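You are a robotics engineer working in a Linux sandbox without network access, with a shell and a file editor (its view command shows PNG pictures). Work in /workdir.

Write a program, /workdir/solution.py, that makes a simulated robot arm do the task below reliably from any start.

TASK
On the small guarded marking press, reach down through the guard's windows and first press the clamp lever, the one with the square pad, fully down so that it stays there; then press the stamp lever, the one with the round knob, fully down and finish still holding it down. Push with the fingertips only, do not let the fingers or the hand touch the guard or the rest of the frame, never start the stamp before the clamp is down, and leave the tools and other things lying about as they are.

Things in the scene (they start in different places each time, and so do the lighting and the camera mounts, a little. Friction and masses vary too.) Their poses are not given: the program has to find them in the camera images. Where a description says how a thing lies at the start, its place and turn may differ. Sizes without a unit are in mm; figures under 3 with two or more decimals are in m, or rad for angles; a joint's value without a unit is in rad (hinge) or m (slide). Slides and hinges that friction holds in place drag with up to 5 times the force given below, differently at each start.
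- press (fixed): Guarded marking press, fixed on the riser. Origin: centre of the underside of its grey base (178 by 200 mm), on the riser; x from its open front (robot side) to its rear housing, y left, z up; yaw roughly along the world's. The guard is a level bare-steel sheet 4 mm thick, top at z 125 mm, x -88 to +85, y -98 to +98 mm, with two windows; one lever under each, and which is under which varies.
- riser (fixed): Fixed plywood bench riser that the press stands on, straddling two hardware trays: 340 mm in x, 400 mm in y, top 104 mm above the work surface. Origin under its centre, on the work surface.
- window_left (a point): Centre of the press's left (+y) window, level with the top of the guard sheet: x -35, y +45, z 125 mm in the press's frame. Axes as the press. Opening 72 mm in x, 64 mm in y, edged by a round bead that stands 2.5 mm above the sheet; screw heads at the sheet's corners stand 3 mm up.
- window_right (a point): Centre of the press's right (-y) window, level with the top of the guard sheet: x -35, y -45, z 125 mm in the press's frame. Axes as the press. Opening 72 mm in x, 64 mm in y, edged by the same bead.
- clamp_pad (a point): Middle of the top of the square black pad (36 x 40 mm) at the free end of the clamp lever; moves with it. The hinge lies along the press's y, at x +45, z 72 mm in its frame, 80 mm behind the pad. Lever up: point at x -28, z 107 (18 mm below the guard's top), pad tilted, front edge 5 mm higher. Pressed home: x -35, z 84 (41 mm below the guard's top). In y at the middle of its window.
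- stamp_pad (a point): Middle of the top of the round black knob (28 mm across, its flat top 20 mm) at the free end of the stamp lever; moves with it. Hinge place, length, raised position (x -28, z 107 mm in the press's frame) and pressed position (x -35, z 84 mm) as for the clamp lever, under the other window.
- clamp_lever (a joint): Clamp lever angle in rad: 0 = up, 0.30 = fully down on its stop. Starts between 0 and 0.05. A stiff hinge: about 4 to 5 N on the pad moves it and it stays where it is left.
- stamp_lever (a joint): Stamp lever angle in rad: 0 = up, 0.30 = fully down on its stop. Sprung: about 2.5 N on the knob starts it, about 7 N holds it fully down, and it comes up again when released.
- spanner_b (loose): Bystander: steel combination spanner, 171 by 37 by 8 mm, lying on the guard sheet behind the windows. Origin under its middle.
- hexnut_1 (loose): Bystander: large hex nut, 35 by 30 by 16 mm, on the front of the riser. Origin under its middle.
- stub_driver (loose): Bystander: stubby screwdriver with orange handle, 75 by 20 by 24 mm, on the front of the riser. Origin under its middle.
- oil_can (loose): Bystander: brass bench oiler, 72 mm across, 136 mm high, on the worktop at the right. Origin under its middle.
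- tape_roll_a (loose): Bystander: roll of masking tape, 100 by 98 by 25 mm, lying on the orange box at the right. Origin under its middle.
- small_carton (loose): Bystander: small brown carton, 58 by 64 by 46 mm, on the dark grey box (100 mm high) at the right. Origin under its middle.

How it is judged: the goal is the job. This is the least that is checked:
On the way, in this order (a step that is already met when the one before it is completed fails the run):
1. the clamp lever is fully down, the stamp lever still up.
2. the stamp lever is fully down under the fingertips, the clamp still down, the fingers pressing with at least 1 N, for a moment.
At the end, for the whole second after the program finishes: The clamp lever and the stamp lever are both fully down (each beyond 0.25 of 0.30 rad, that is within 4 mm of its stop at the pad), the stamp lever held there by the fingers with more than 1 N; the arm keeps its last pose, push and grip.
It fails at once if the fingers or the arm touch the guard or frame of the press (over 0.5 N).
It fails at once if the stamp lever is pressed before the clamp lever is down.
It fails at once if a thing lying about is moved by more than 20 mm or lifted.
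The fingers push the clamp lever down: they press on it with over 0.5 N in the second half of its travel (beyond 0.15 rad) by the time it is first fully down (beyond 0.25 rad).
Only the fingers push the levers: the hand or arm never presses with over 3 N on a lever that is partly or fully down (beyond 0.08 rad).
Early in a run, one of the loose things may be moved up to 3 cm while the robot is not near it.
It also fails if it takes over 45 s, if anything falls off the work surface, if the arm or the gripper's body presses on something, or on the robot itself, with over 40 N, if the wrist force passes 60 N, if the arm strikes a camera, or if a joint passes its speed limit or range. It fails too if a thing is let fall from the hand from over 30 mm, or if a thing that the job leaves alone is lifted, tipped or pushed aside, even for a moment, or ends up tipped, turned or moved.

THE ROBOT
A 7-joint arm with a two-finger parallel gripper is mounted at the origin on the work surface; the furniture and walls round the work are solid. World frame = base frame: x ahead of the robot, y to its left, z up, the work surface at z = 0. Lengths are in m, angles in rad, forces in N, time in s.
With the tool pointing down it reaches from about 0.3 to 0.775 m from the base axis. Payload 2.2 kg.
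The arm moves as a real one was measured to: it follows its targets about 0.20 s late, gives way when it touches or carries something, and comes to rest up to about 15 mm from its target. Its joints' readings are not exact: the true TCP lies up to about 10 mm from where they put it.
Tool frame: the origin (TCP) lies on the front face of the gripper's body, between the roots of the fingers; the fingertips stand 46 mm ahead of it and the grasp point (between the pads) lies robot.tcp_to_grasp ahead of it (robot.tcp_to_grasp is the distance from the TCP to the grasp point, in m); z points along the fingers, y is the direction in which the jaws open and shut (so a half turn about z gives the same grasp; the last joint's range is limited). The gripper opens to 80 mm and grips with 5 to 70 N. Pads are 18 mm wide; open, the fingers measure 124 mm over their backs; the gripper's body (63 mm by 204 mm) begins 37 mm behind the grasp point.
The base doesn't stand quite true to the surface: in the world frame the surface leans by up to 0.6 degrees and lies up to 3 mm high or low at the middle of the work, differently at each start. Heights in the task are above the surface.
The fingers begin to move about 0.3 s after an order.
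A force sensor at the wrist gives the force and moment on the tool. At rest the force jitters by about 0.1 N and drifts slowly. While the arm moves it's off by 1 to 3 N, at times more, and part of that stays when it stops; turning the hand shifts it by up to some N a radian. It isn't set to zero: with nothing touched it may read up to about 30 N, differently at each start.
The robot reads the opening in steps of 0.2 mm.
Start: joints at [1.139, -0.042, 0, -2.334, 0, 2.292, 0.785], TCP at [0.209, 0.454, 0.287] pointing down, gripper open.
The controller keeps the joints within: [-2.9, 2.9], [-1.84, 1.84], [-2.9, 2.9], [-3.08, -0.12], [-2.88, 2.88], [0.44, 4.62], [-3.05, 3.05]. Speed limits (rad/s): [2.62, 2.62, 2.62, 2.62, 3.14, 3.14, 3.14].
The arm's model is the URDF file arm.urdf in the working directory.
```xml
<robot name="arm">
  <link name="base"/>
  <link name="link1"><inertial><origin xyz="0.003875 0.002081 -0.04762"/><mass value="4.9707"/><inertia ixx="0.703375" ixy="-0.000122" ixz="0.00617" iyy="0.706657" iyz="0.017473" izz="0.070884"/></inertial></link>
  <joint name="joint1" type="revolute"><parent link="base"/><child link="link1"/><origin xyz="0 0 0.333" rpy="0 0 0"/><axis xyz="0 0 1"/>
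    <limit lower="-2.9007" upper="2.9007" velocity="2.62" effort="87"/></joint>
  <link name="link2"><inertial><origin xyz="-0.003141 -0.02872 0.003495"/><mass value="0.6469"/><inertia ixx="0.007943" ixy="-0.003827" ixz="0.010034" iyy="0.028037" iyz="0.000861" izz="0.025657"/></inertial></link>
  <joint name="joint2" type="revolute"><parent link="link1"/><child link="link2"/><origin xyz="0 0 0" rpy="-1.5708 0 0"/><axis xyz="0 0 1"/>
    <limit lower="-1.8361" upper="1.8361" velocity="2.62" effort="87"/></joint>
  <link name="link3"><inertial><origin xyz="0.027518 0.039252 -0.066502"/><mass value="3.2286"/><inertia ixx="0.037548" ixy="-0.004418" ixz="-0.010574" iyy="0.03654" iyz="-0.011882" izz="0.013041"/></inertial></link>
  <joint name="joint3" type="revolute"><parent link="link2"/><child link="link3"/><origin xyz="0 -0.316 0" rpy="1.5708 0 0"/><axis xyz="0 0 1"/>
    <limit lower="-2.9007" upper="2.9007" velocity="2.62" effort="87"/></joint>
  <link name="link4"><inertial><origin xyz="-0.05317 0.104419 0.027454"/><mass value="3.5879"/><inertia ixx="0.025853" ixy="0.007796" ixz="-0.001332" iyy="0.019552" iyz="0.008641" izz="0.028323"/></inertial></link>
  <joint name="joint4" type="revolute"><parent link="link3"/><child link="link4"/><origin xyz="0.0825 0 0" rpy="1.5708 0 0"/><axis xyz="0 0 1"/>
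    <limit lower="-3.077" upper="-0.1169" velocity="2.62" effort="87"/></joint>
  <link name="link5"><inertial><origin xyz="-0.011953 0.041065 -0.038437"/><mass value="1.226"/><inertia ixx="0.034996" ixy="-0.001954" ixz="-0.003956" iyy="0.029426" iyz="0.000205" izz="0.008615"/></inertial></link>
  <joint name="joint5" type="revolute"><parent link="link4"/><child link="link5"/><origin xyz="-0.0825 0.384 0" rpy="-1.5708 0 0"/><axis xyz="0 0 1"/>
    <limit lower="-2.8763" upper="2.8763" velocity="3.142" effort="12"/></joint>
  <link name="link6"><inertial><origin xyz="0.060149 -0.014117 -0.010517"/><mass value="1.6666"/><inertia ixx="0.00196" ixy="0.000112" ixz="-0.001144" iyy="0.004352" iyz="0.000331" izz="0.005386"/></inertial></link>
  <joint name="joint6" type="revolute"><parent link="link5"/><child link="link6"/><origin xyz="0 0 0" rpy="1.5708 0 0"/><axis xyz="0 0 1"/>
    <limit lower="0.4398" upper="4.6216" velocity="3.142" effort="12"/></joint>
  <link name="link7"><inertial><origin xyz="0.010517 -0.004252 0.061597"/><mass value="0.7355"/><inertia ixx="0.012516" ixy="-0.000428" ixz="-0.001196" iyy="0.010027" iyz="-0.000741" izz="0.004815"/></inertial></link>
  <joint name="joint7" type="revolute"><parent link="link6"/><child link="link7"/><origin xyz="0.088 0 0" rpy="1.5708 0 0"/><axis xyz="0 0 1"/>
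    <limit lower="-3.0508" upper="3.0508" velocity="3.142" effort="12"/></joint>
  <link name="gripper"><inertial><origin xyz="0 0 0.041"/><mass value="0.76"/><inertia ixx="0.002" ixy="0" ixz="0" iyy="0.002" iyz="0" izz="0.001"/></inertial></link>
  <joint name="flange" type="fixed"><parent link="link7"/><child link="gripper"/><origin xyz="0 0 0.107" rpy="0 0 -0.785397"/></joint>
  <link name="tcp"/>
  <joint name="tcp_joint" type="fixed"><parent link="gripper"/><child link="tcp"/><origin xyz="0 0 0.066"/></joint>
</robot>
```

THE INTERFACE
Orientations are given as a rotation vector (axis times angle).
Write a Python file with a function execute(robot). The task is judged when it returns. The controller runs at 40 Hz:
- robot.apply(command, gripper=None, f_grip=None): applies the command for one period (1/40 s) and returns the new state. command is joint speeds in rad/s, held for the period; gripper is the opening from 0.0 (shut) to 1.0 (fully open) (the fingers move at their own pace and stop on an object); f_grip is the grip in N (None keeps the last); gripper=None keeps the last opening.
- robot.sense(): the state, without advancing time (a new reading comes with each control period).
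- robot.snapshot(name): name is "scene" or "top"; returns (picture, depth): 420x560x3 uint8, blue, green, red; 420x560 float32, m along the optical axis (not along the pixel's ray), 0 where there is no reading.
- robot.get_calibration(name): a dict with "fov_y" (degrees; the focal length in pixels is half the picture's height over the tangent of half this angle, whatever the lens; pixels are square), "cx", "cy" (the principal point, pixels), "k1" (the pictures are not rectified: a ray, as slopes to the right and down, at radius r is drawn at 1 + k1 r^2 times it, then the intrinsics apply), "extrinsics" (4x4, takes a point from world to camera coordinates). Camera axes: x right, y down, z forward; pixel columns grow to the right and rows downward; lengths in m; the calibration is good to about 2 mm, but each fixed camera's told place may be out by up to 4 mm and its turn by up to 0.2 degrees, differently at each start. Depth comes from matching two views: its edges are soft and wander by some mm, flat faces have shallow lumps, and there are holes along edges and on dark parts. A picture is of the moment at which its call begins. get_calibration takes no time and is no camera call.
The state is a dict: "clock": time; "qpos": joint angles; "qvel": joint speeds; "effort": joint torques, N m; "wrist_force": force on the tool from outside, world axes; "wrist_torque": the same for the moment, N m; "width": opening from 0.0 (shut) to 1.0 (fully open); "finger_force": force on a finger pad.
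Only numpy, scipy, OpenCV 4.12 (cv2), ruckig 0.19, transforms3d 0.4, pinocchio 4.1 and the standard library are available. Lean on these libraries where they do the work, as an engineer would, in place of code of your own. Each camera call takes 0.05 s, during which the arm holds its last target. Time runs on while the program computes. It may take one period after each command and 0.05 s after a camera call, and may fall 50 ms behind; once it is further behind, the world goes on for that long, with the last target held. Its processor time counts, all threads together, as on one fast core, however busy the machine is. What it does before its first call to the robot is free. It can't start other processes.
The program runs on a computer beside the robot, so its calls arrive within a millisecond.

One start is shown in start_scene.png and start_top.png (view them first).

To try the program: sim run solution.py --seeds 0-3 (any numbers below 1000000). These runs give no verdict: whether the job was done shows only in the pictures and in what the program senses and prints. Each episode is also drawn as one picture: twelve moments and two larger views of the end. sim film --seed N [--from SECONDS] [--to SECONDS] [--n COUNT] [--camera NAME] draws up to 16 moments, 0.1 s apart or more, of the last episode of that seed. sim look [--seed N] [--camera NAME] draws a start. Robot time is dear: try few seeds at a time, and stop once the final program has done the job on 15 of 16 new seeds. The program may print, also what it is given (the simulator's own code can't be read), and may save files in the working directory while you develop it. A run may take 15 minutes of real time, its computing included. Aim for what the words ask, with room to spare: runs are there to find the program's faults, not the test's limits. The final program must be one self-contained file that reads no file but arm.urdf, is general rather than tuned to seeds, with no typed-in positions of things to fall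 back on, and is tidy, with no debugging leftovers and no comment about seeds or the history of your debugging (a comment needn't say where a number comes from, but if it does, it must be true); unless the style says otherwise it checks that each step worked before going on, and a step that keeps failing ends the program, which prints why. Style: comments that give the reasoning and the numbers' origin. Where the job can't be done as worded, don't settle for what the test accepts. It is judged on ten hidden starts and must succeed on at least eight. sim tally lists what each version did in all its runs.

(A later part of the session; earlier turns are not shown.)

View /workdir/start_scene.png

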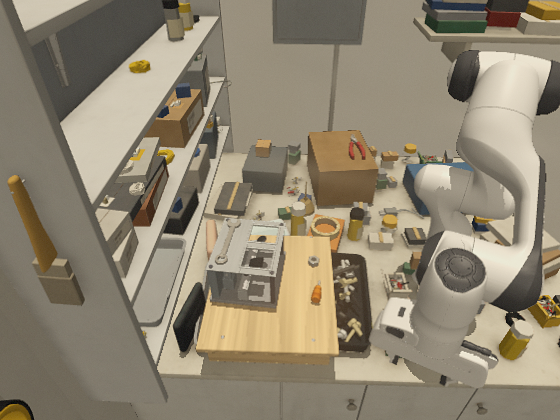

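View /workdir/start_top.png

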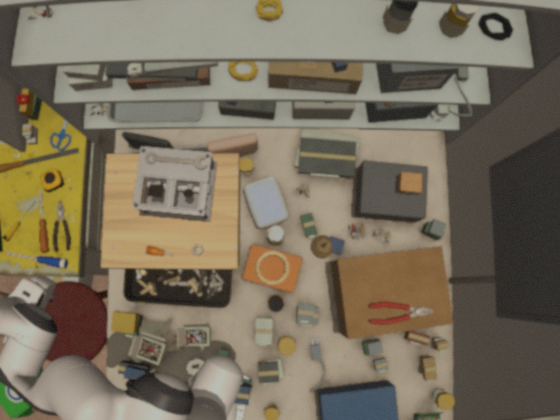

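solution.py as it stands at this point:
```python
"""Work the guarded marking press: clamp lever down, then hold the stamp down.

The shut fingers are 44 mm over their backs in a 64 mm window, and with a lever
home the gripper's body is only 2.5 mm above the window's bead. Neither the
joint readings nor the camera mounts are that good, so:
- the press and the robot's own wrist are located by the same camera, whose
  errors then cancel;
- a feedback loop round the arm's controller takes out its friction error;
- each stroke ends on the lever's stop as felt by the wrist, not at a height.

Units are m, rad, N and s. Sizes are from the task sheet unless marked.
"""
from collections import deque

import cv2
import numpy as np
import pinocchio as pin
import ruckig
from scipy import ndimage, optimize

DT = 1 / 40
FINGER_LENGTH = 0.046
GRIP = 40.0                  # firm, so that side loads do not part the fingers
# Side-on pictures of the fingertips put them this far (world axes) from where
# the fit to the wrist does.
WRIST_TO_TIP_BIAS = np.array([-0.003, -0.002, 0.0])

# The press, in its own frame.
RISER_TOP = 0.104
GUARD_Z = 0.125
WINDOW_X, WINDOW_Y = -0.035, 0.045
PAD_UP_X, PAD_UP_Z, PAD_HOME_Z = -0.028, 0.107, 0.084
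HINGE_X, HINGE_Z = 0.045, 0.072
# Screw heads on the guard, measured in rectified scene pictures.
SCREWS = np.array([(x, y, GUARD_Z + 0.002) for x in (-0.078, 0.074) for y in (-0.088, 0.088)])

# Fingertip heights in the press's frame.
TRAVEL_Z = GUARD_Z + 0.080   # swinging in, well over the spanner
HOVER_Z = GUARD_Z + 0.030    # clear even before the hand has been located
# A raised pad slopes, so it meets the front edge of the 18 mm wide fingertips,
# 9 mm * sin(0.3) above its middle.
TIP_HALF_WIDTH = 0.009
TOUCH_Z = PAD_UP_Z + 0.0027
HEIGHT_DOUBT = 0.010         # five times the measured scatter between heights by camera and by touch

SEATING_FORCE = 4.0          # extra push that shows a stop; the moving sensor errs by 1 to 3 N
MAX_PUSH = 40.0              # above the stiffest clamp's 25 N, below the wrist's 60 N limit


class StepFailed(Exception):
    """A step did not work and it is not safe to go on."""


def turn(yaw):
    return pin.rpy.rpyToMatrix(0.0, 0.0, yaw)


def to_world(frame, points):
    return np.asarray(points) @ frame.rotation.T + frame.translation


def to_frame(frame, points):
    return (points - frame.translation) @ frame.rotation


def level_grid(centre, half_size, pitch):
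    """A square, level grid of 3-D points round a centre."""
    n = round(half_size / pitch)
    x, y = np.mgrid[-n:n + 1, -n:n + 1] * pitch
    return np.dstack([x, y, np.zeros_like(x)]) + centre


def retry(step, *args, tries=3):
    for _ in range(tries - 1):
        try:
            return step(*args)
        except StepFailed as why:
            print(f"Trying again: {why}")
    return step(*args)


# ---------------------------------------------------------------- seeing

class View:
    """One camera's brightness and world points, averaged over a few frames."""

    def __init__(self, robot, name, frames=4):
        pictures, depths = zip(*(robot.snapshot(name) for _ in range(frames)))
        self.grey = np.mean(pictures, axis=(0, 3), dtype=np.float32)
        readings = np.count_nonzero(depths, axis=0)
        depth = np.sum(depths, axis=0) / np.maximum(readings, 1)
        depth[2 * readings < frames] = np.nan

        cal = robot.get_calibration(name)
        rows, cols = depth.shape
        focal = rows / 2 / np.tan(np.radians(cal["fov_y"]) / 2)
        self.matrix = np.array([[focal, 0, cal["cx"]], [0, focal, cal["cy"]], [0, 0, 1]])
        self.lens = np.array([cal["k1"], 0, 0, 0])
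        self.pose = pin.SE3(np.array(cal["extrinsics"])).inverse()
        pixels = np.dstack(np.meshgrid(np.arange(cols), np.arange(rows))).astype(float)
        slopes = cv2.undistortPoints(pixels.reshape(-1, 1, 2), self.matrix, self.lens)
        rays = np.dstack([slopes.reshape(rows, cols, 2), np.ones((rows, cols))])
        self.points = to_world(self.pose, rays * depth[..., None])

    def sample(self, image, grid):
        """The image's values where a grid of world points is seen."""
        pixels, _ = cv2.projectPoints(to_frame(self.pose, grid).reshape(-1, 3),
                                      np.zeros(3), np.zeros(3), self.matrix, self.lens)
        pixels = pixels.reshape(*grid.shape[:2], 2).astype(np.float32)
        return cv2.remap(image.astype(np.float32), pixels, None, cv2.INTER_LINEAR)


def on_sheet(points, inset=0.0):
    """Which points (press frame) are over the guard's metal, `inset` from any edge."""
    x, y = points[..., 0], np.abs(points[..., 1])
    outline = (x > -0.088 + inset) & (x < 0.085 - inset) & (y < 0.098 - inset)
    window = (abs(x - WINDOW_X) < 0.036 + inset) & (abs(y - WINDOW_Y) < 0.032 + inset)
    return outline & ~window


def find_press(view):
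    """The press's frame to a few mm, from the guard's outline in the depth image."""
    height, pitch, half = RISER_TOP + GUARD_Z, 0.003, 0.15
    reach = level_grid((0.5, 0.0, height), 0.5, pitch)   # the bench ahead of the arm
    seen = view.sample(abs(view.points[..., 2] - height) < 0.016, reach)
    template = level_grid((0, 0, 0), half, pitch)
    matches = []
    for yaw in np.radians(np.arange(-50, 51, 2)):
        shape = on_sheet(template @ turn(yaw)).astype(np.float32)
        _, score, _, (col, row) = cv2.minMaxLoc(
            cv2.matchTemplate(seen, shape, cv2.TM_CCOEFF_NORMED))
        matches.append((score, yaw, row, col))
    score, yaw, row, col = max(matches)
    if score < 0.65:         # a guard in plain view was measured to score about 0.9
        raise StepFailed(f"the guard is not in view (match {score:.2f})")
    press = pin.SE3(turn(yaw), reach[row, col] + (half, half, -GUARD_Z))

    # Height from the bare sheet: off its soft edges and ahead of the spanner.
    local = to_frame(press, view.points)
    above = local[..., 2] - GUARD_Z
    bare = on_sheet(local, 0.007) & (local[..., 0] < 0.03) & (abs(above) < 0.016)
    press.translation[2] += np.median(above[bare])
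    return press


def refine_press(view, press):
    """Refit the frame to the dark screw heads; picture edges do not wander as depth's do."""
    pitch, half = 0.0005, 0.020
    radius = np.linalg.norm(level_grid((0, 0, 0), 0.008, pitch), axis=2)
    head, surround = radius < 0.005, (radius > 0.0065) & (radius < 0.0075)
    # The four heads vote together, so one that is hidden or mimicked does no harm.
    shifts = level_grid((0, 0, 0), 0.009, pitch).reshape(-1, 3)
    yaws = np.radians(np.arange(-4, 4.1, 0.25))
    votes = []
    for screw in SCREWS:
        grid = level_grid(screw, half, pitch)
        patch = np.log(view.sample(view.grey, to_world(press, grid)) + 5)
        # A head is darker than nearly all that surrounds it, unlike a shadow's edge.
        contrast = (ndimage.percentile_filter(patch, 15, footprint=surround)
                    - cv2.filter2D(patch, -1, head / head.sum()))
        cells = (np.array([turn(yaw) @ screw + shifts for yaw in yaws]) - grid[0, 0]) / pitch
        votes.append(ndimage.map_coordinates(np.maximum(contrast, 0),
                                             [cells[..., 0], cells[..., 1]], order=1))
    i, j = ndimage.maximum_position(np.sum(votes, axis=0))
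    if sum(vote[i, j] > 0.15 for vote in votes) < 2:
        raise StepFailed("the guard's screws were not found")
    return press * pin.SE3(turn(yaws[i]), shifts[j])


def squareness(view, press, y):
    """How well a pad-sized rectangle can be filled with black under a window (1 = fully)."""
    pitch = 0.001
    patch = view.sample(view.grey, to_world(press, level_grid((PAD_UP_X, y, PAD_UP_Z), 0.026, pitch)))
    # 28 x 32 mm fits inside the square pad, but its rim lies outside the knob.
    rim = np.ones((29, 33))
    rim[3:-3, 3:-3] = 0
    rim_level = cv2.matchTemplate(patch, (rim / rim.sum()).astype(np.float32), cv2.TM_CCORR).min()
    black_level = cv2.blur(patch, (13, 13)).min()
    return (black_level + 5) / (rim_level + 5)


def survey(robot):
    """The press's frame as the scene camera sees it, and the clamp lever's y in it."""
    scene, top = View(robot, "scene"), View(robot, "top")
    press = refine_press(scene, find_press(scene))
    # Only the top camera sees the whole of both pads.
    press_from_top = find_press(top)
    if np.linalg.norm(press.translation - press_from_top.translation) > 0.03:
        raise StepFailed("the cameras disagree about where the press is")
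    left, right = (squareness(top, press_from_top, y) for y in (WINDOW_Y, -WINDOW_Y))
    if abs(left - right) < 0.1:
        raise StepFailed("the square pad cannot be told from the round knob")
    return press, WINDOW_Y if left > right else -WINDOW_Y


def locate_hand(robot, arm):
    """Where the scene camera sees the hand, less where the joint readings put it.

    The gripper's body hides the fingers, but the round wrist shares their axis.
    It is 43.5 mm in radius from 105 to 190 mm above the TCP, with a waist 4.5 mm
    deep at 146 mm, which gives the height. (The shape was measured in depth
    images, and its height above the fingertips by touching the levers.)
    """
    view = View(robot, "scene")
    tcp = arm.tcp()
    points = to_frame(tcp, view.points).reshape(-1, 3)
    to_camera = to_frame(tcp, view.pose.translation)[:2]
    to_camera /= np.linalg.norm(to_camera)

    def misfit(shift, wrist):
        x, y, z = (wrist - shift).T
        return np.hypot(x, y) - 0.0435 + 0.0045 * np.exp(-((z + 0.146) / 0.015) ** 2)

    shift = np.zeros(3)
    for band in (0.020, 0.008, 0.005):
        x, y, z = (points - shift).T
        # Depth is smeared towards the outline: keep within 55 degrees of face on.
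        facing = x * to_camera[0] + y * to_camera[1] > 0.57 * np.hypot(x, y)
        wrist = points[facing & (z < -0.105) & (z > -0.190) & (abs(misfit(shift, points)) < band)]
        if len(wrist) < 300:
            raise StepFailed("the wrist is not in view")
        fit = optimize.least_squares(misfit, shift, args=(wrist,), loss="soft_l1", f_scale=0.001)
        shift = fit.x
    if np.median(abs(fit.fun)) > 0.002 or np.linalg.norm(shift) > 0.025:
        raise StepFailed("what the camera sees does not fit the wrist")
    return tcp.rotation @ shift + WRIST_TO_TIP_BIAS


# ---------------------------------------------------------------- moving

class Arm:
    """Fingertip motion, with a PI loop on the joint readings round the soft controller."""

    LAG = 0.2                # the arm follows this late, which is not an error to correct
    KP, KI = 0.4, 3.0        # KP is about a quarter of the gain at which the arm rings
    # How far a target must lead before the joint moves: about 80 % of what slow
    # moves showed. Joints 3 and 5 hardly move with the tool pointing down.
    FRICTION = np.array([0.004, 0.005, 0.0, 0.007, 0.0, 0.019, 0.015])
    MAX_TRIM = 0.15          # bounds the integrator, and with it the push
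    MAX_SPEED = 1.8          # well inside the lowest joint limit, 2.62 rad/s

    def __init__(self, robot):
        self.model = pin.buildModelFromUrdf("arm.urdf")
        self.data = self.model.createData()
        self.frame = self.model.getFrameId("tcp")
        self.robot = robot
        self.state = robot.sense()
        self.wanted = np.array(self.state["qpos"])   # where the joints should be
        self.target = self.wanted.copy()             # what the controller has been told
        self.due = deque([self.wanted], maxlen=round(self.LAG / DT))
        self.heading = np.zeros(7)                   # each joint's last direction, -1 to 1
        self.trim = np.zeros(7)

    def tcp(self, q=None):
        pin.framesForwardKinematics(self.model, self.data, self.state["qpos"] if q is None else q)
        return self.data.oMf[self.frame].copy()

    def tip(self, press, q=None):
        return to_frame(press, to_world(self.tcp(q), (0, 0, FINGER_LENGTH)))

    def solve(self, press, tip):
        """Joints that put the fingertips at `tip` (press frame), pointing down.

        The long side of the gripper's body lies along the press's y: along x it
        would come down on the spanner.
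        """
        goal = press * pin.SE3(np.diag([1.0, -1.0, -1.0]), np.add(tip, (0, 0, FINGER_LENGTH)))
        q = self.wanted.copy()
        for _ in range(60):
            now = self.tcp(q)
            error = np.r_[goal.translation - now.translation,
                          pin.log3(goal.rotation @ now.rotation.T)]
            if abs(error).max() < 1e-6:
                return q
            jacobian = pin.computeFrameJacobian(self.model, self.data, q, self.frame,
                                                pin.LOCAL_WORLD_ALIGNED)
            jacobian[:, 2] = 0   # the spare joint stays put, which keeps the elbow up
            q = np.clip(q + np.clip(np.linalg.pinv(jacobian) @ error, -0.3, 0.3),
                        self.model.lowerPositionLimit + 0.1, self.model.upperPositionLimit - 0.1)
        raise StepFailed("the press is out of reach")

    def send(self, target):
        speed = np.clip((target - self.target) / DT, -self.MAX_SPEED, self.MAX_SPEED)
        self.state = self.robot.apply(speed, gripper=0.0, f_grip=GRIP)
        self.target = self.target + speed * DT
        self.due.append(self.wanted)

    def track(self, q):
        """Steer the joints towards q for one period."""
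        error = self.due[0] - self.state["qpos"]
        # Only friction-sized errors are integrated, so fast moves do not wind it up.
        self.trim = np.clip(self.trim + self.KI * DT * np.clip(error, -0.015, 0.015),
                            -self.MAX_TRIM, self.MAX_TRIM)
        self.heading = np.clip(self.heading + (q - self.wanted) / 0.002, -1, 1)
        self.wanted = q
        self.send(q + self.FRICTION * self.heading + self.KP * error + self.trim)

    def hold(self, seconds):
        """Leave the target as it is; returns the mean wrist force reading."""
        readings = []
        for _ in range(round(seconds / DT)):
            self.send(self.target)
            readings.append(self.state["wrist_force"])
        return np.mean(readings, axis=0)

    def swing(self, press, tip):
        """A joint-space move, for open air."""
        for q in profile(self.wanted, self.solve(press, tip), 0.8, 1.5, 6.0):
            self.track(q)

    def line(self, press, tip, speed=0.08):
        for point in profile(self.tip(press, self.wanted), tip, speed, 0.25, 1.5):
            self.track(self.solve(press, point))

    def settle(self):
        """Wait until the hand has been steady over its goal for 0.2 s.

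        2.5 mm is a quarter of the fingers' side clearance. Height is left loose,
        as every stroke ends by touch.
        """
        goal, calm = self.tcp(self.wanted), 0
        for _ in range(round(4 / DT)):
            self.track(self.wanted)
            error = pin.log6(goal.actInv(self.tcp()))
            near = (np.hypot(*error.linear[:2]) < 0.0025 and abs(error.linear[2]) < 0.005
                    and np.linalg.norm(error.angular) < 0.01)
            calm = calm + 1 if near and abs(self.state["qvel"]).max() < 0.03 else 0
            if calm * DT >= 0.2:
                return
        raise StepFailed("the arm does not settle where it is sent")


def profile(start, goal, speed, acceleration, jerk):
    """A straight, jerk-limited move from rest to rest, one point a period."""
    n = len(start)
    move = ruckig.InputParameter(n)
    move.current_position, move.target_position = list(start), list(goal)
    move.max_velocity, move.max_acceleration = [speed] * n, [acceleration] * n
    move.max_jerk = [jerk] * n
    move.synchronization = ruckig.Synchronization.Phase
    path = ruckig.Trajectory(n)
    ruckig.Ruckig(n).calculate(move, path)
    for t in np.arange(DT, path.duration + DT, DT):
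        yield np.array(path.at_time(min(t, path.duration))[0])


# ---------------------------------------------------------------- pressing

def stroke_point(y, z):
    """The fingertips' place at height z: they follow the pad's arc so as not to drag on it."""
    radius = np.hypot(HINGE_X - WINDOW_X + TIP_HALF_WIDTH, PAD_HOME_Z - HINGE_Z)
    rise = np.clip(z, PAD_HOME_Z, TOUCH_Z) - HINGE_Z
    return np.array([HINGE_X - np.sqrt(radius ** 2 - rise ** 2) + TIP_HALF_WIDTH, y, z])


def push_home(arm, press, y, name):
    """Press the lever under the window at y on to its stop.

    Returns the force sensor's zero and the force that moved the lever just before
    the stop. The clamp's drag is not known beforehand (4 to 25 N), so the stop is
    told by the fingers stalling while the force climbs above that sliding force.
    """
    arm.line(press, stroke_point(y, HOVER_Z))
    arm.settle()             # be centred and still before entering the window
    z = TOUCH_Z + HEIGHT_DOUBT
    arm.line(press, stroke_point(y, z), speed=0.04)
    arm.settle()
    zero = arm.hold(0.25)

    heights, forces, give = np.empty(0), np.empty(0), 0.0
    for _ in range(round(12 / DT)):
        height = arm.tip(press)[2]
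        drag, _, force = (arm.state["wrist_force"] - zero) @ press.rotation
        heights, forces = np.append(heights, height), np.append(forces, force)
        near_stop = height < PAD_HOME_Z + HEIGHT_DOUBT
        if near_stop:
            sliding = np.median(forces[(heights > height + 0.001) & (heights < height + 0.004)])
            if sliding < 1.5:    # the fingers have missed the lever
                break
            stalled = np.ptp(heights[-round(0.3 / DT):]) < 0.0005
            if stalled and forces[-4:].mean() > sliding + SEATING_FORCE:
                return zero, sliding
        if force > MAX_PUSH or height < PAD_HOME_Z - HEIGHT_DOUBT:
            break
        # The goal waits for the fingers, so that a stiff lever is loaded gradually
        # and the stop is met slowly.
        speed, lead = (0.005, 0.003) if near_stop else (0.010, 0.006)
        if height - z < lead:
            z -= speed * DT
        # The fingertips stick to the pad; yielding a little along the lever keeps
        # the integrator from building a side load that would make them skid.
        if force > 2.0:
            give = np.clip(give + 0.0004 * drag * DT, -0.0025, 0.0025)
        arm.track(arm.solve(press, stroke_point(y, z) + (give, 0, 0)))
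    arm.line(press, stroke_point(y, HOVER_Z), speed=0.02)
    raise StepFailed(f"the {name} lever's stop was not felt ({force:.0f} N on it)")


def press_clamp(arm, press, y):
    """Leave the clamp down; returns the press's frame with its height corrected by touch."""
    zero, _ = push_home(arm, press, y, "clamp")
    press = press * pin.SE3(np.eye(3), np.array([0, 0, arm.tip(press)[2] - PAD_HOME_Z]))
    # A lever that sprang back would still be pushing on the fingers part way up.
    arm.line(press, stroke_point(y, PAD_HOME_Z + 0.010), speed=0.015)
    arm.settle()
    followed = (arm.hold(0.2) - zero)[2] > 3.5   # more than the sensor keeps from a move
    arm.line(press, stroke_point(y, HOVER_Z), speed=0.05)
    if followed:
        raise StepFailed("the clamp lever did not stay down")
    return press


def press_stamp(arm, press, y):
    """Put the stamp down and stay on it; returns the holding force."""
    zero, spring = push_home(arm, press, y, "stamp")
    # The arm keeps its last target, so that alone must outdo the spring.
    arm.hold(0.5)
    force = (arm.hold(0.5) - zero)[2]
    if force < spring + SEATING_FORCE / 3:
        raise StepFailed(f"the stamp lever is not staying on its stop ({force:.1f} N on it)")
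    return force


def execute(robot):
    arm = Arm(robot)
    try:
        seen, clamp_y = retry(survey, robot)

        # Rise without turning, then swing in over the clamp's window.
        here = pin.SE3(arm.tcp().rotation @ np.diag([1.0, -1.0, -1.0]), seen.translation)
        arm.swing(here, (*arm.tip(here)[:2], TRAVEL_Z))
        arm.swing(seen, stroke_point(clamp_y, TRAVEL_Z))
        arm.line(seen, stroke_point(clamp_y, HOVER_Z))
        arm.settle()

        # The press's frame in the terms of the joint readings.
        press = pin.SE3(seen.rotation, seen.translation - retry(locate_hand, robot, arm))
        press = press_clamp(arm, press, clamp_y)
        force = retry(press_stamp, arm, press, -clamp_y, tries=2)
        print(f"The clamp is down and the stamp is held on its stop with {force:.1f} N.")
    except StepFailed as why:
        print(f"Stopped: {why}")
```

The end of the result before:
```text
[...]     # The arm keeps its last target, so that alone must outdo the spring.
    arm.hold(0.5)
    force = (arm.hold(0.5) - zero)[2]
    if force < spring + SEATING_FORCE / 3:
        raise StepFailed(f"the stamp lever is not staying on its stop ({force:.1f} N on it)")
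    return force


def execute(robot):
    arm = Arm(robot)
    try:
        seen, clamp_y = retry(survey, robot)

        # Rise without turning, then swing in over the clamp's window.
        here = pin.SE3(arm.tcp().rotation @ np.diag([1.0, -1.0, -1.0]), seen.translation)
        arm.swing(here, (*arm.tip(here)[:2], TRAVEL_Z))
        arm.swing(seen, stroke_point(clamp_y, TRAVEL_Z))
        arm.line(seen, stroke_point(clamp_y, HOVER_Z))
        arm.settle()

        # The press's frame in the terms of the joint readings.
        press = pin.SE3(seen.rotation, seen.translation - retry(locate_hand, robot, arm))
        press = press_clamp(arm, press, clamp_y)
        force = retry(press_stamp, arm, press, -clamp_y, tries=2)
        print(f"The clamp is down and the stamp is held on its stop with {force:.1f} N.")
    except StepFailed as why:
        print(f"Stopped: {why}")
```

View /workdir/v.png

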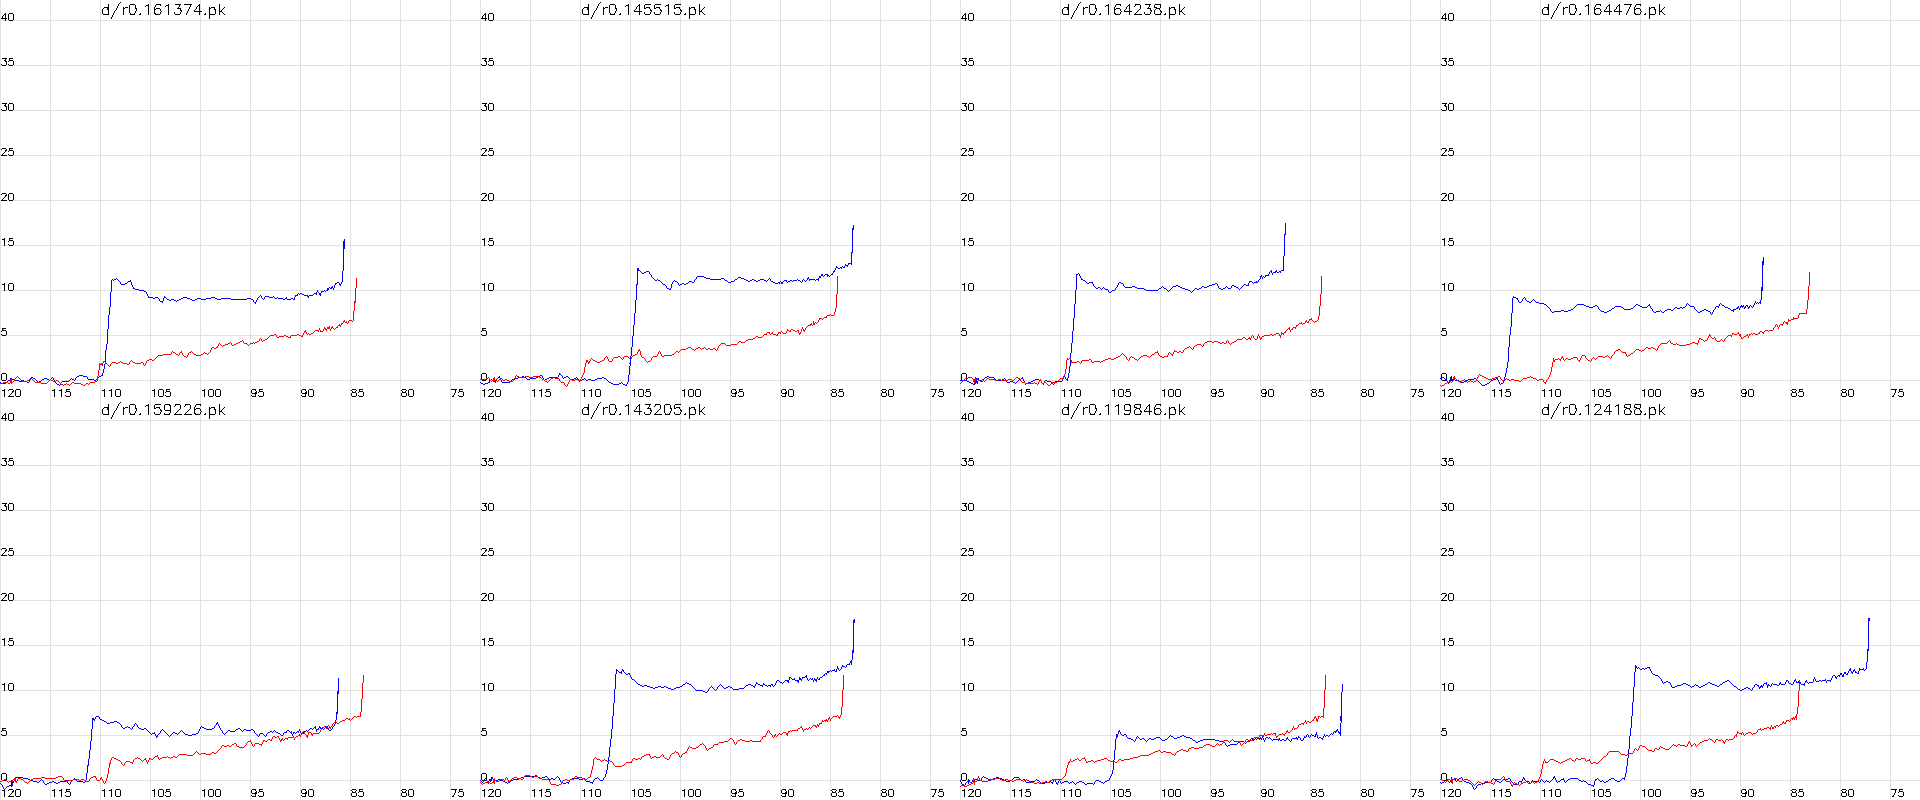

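```bash
cd /workdir; sed -i 's/# five times the measured scatter between heights by camera and by touch/# heights by camera and by touch differ by up to 7 mm (measured)/' solution.py; for s in 208-211 212-215; do sim run solution.py --seeds $s | grep -v printed; done; sim tally; python3 - <<'E'
import cv2,glob,numpy as np
o=[]
for s in range(200,216):
    im=cv2.imread(glob.glob(f'pics/film_*_{s}.png')[0])
    a=cv2.resize(im[50:205,85:215],None,fx=2,fy=2,interpolation=cv2.INTER_CUBIC); b=im[775:1085,770:1030]
    t=np.hstack([a,b]); cv2.putText(t,str(s),(5,20),0,.7,(0,0,255),2); o.append(t)
cv2.imwrite('v.png',np.vstack([np.hstack(o[i:i+4]) for i in range(0,16,4)]))
E
```

View /workdir/v.png

```text
seed 208: ran (27.27 s, 0.37 s of it while the program computed)
  peaks (forces smoothed over 0.04 s; joint_speed as a share of its limit): {'wrist_N': 13.12, 'joint_speed': 0.32}
    The clamp is down and the stamp is held on its stop with 11.1 N.
seed 209: ran (29.9 s, 0.4 s of it while the program computed)
  peaks (forces smoothed over 0.04 s; joint_speed as a share of its limit): {'wrist_N': 17.67, 'joint_speed': 0.29}
    The clamp is down and the stamp is held on its stop with 11.1 N.
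seed 210: ran (27.83 s, 0.38 s of it while the program computed)
  peaks (forces smoothed over 0.04 s; joint_speed as a share of its limit): {'wrist_N': 17.32, 'joint_speed': 0.32}
    The clamp is down and the stamp is held on its stop with 11.4 N.
seed 211: ran (27.93 s, 0.36 s of it while the program computed)
  peaks (forces smoothed over 0.04 s; joint_speed as a share of its limit): {'wrist_N': 17.05, 'joint_speed': 0.32}
    The clamp is down and the stamp is held on its stop with 11.2 N.
seed 208 drawn, picture: /workdir/pics/film_46_208.png
seed 209 drawn, picture: /workdir/pics/film_46_209.png
seed 210 drawn, picture: /workdir/pics/film_46_210.png
seed 211 drawn, picture: /workdir/pics/film_46_211.png
4 run
seed 212: ran (28.31 s, 0.46 s of it while the program computed)
  peaks (forces smoothed over 0.04 s; joint_speed as a share of its limit): {'wrist_N': 14.17, 'joint_speed': 0.32}
    The clamp is down and the stamp is held on its stop with 11.8 N.
seed 213: ran (28.57 s, 0.39 s of it while the program computed)
  peaks (forces smoothed over 0.04 s; joint_speed as a share of its limit): {'wrist_N': 14.16, 'joint_speed': 0.32}
    The clamp is down and the stamp is held on its stop with 11.5 N.
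seed 214: ran (28.0 s, 0.38 s of it while the program computed)
  peaks (forces smoothed over 0.04 s; joint_speed as a share of its limit): {'wrist_N': 17.71, 'joint_speed': 0.32}
    The clamp is down and the stamp is held on its stop with 11.9 N.
seed 215: ran (27.97 s, 0.45 s of it while the program computed)
  peaks (forces smoothed over 0.04 s; joint_speed as a share of its limit): {'wrist_N': 18.06, 'joint_speed': 0.32}
    The clamp is down and the stamp is held on its stop with 11.1 N.
seed 212 drawn, picture: /workdir/pics/film_50_212.png
seed 213 drawn, picture: /workdir/pics/film_50_213.png
seed 214 drawn, picture: /workdir/pics/film_50_214.png
seed 215 drawn, picture: /workdir/pics/film_50_215.png
4 run
version 1, cap.py: 6 runs, on seeds 0-5; peak wrist force 0 N, highest fall 0 mm, largest shift of a thing to be left alone 0 mm
version 2, hov.py: 4 runs, on seeds 0-3; peak wrist force 1 N, highest fall 0 mm, largest shift of a thing to be left alone 0 mm
version 3, dbg.py: 2 runs, on seeds 1-2; peak wrist force 41 N, highest fall 0 mm, largest shift of a thing to be left alone 0 mm
version 4, dbg.py: 4 runs, on seeds 2-5; peak wrist force 17 N, highest fall 0 mm, largest shift of a thing to be left alone 0 mm
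version 5, dbg.py: 6 runs, on seeds 5-10; peak wrist force 18 N, highest fall 0 mm, largest shift of a thing to be left alone 0 mm
version 6, dbg.py: 12 runs, on seeds 100-111; peak wrist force 19 N, highest fall 0 mm, largest shift of a thing to be left alone 0 mm
version 7, dbg.py: 8 runs, on seeds 200-207; peak wrist force 19 N, highest fall 0 mm, largest shift of a thing to be left alone 0 mm
version 8, solution.py as it stands: 8 runs, on seeds 208-215; peak wrist force 18 N, highest fall 0 mm, largest shift of a thing to be left alone 0 mm
```

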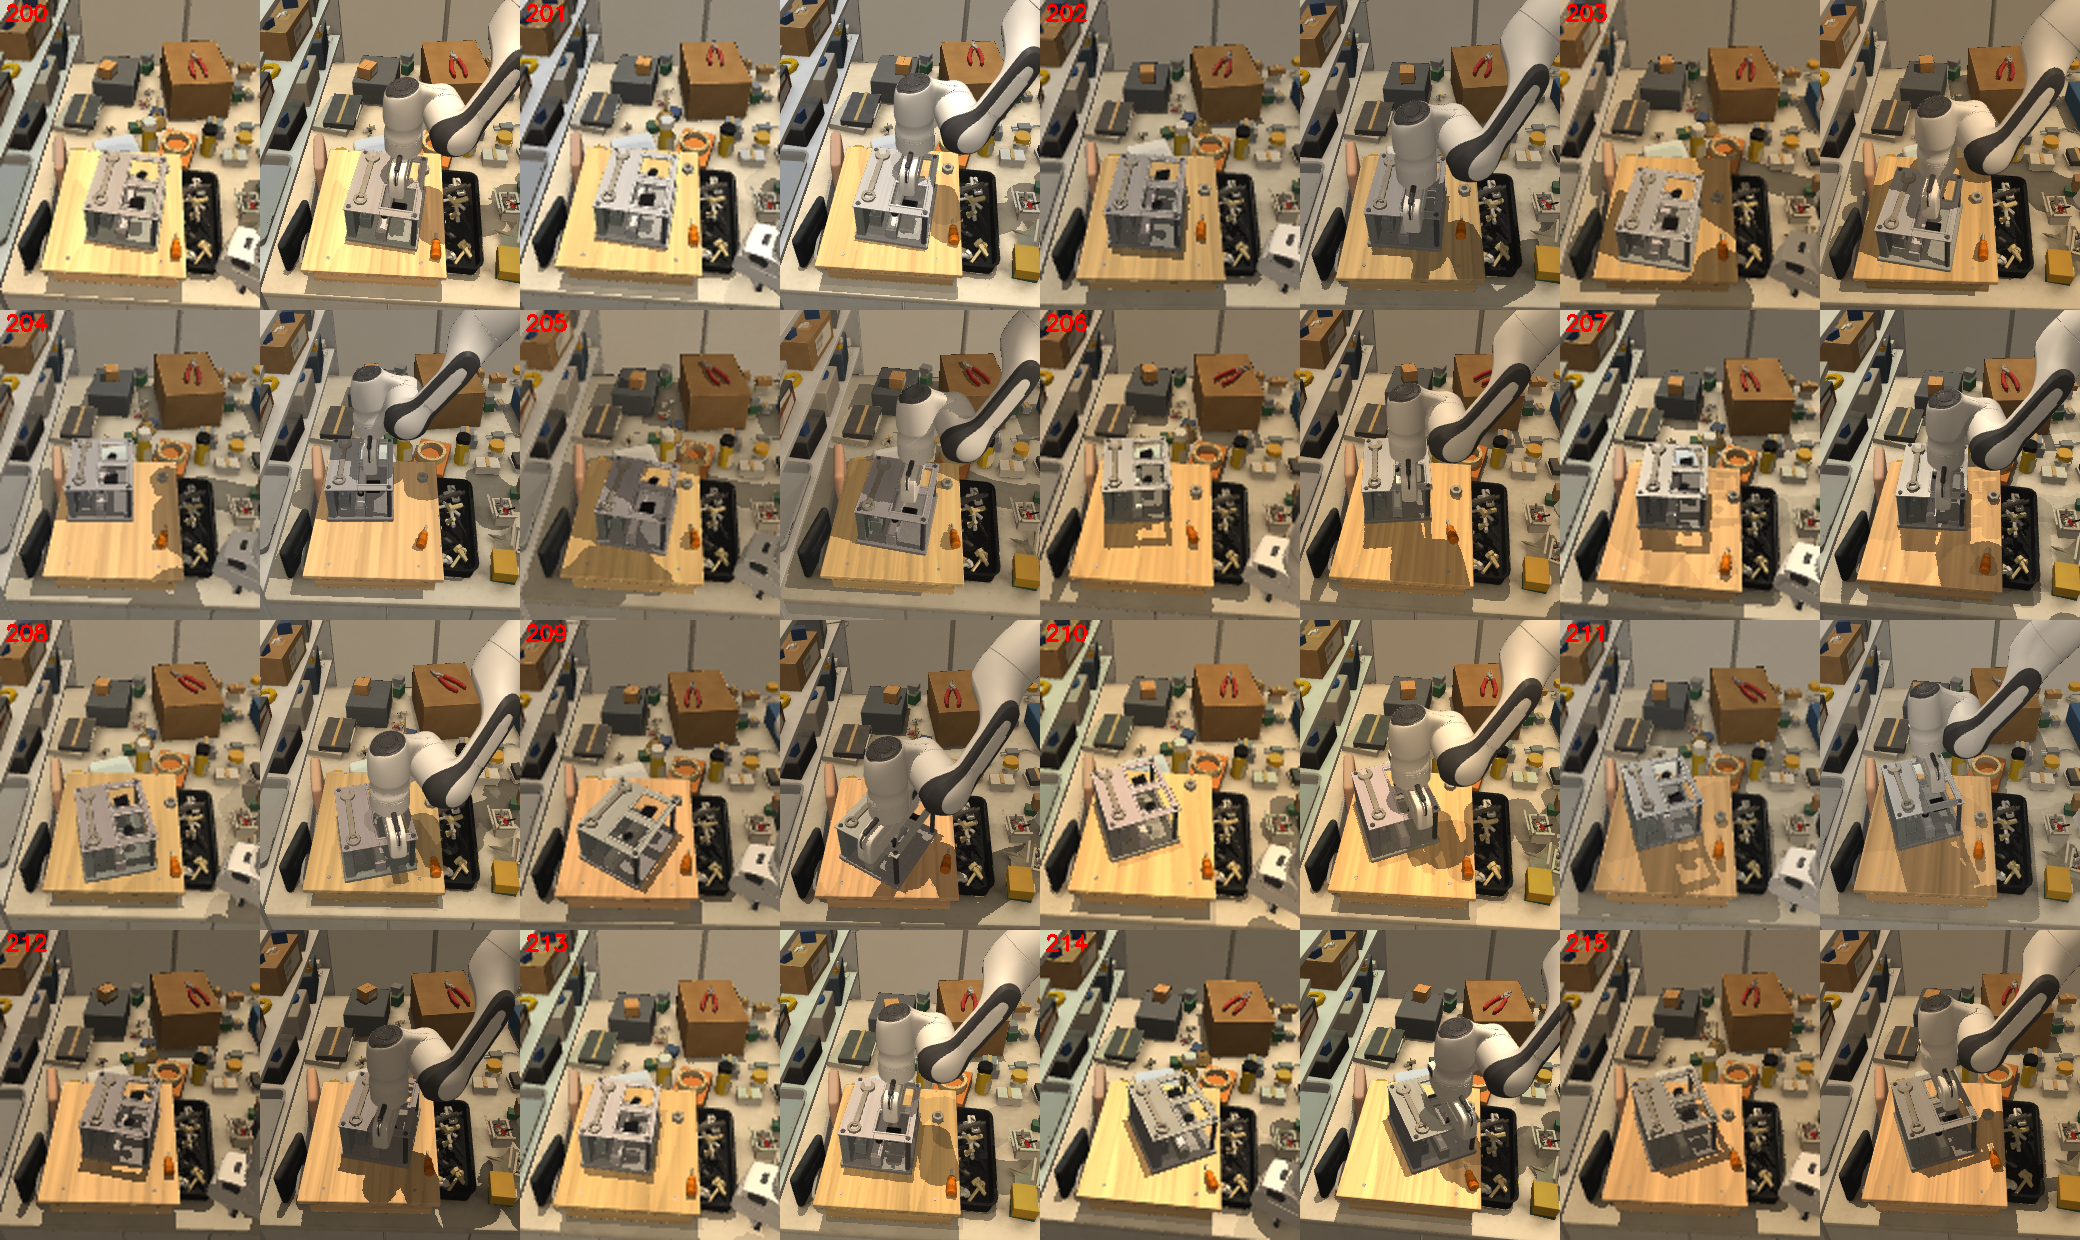

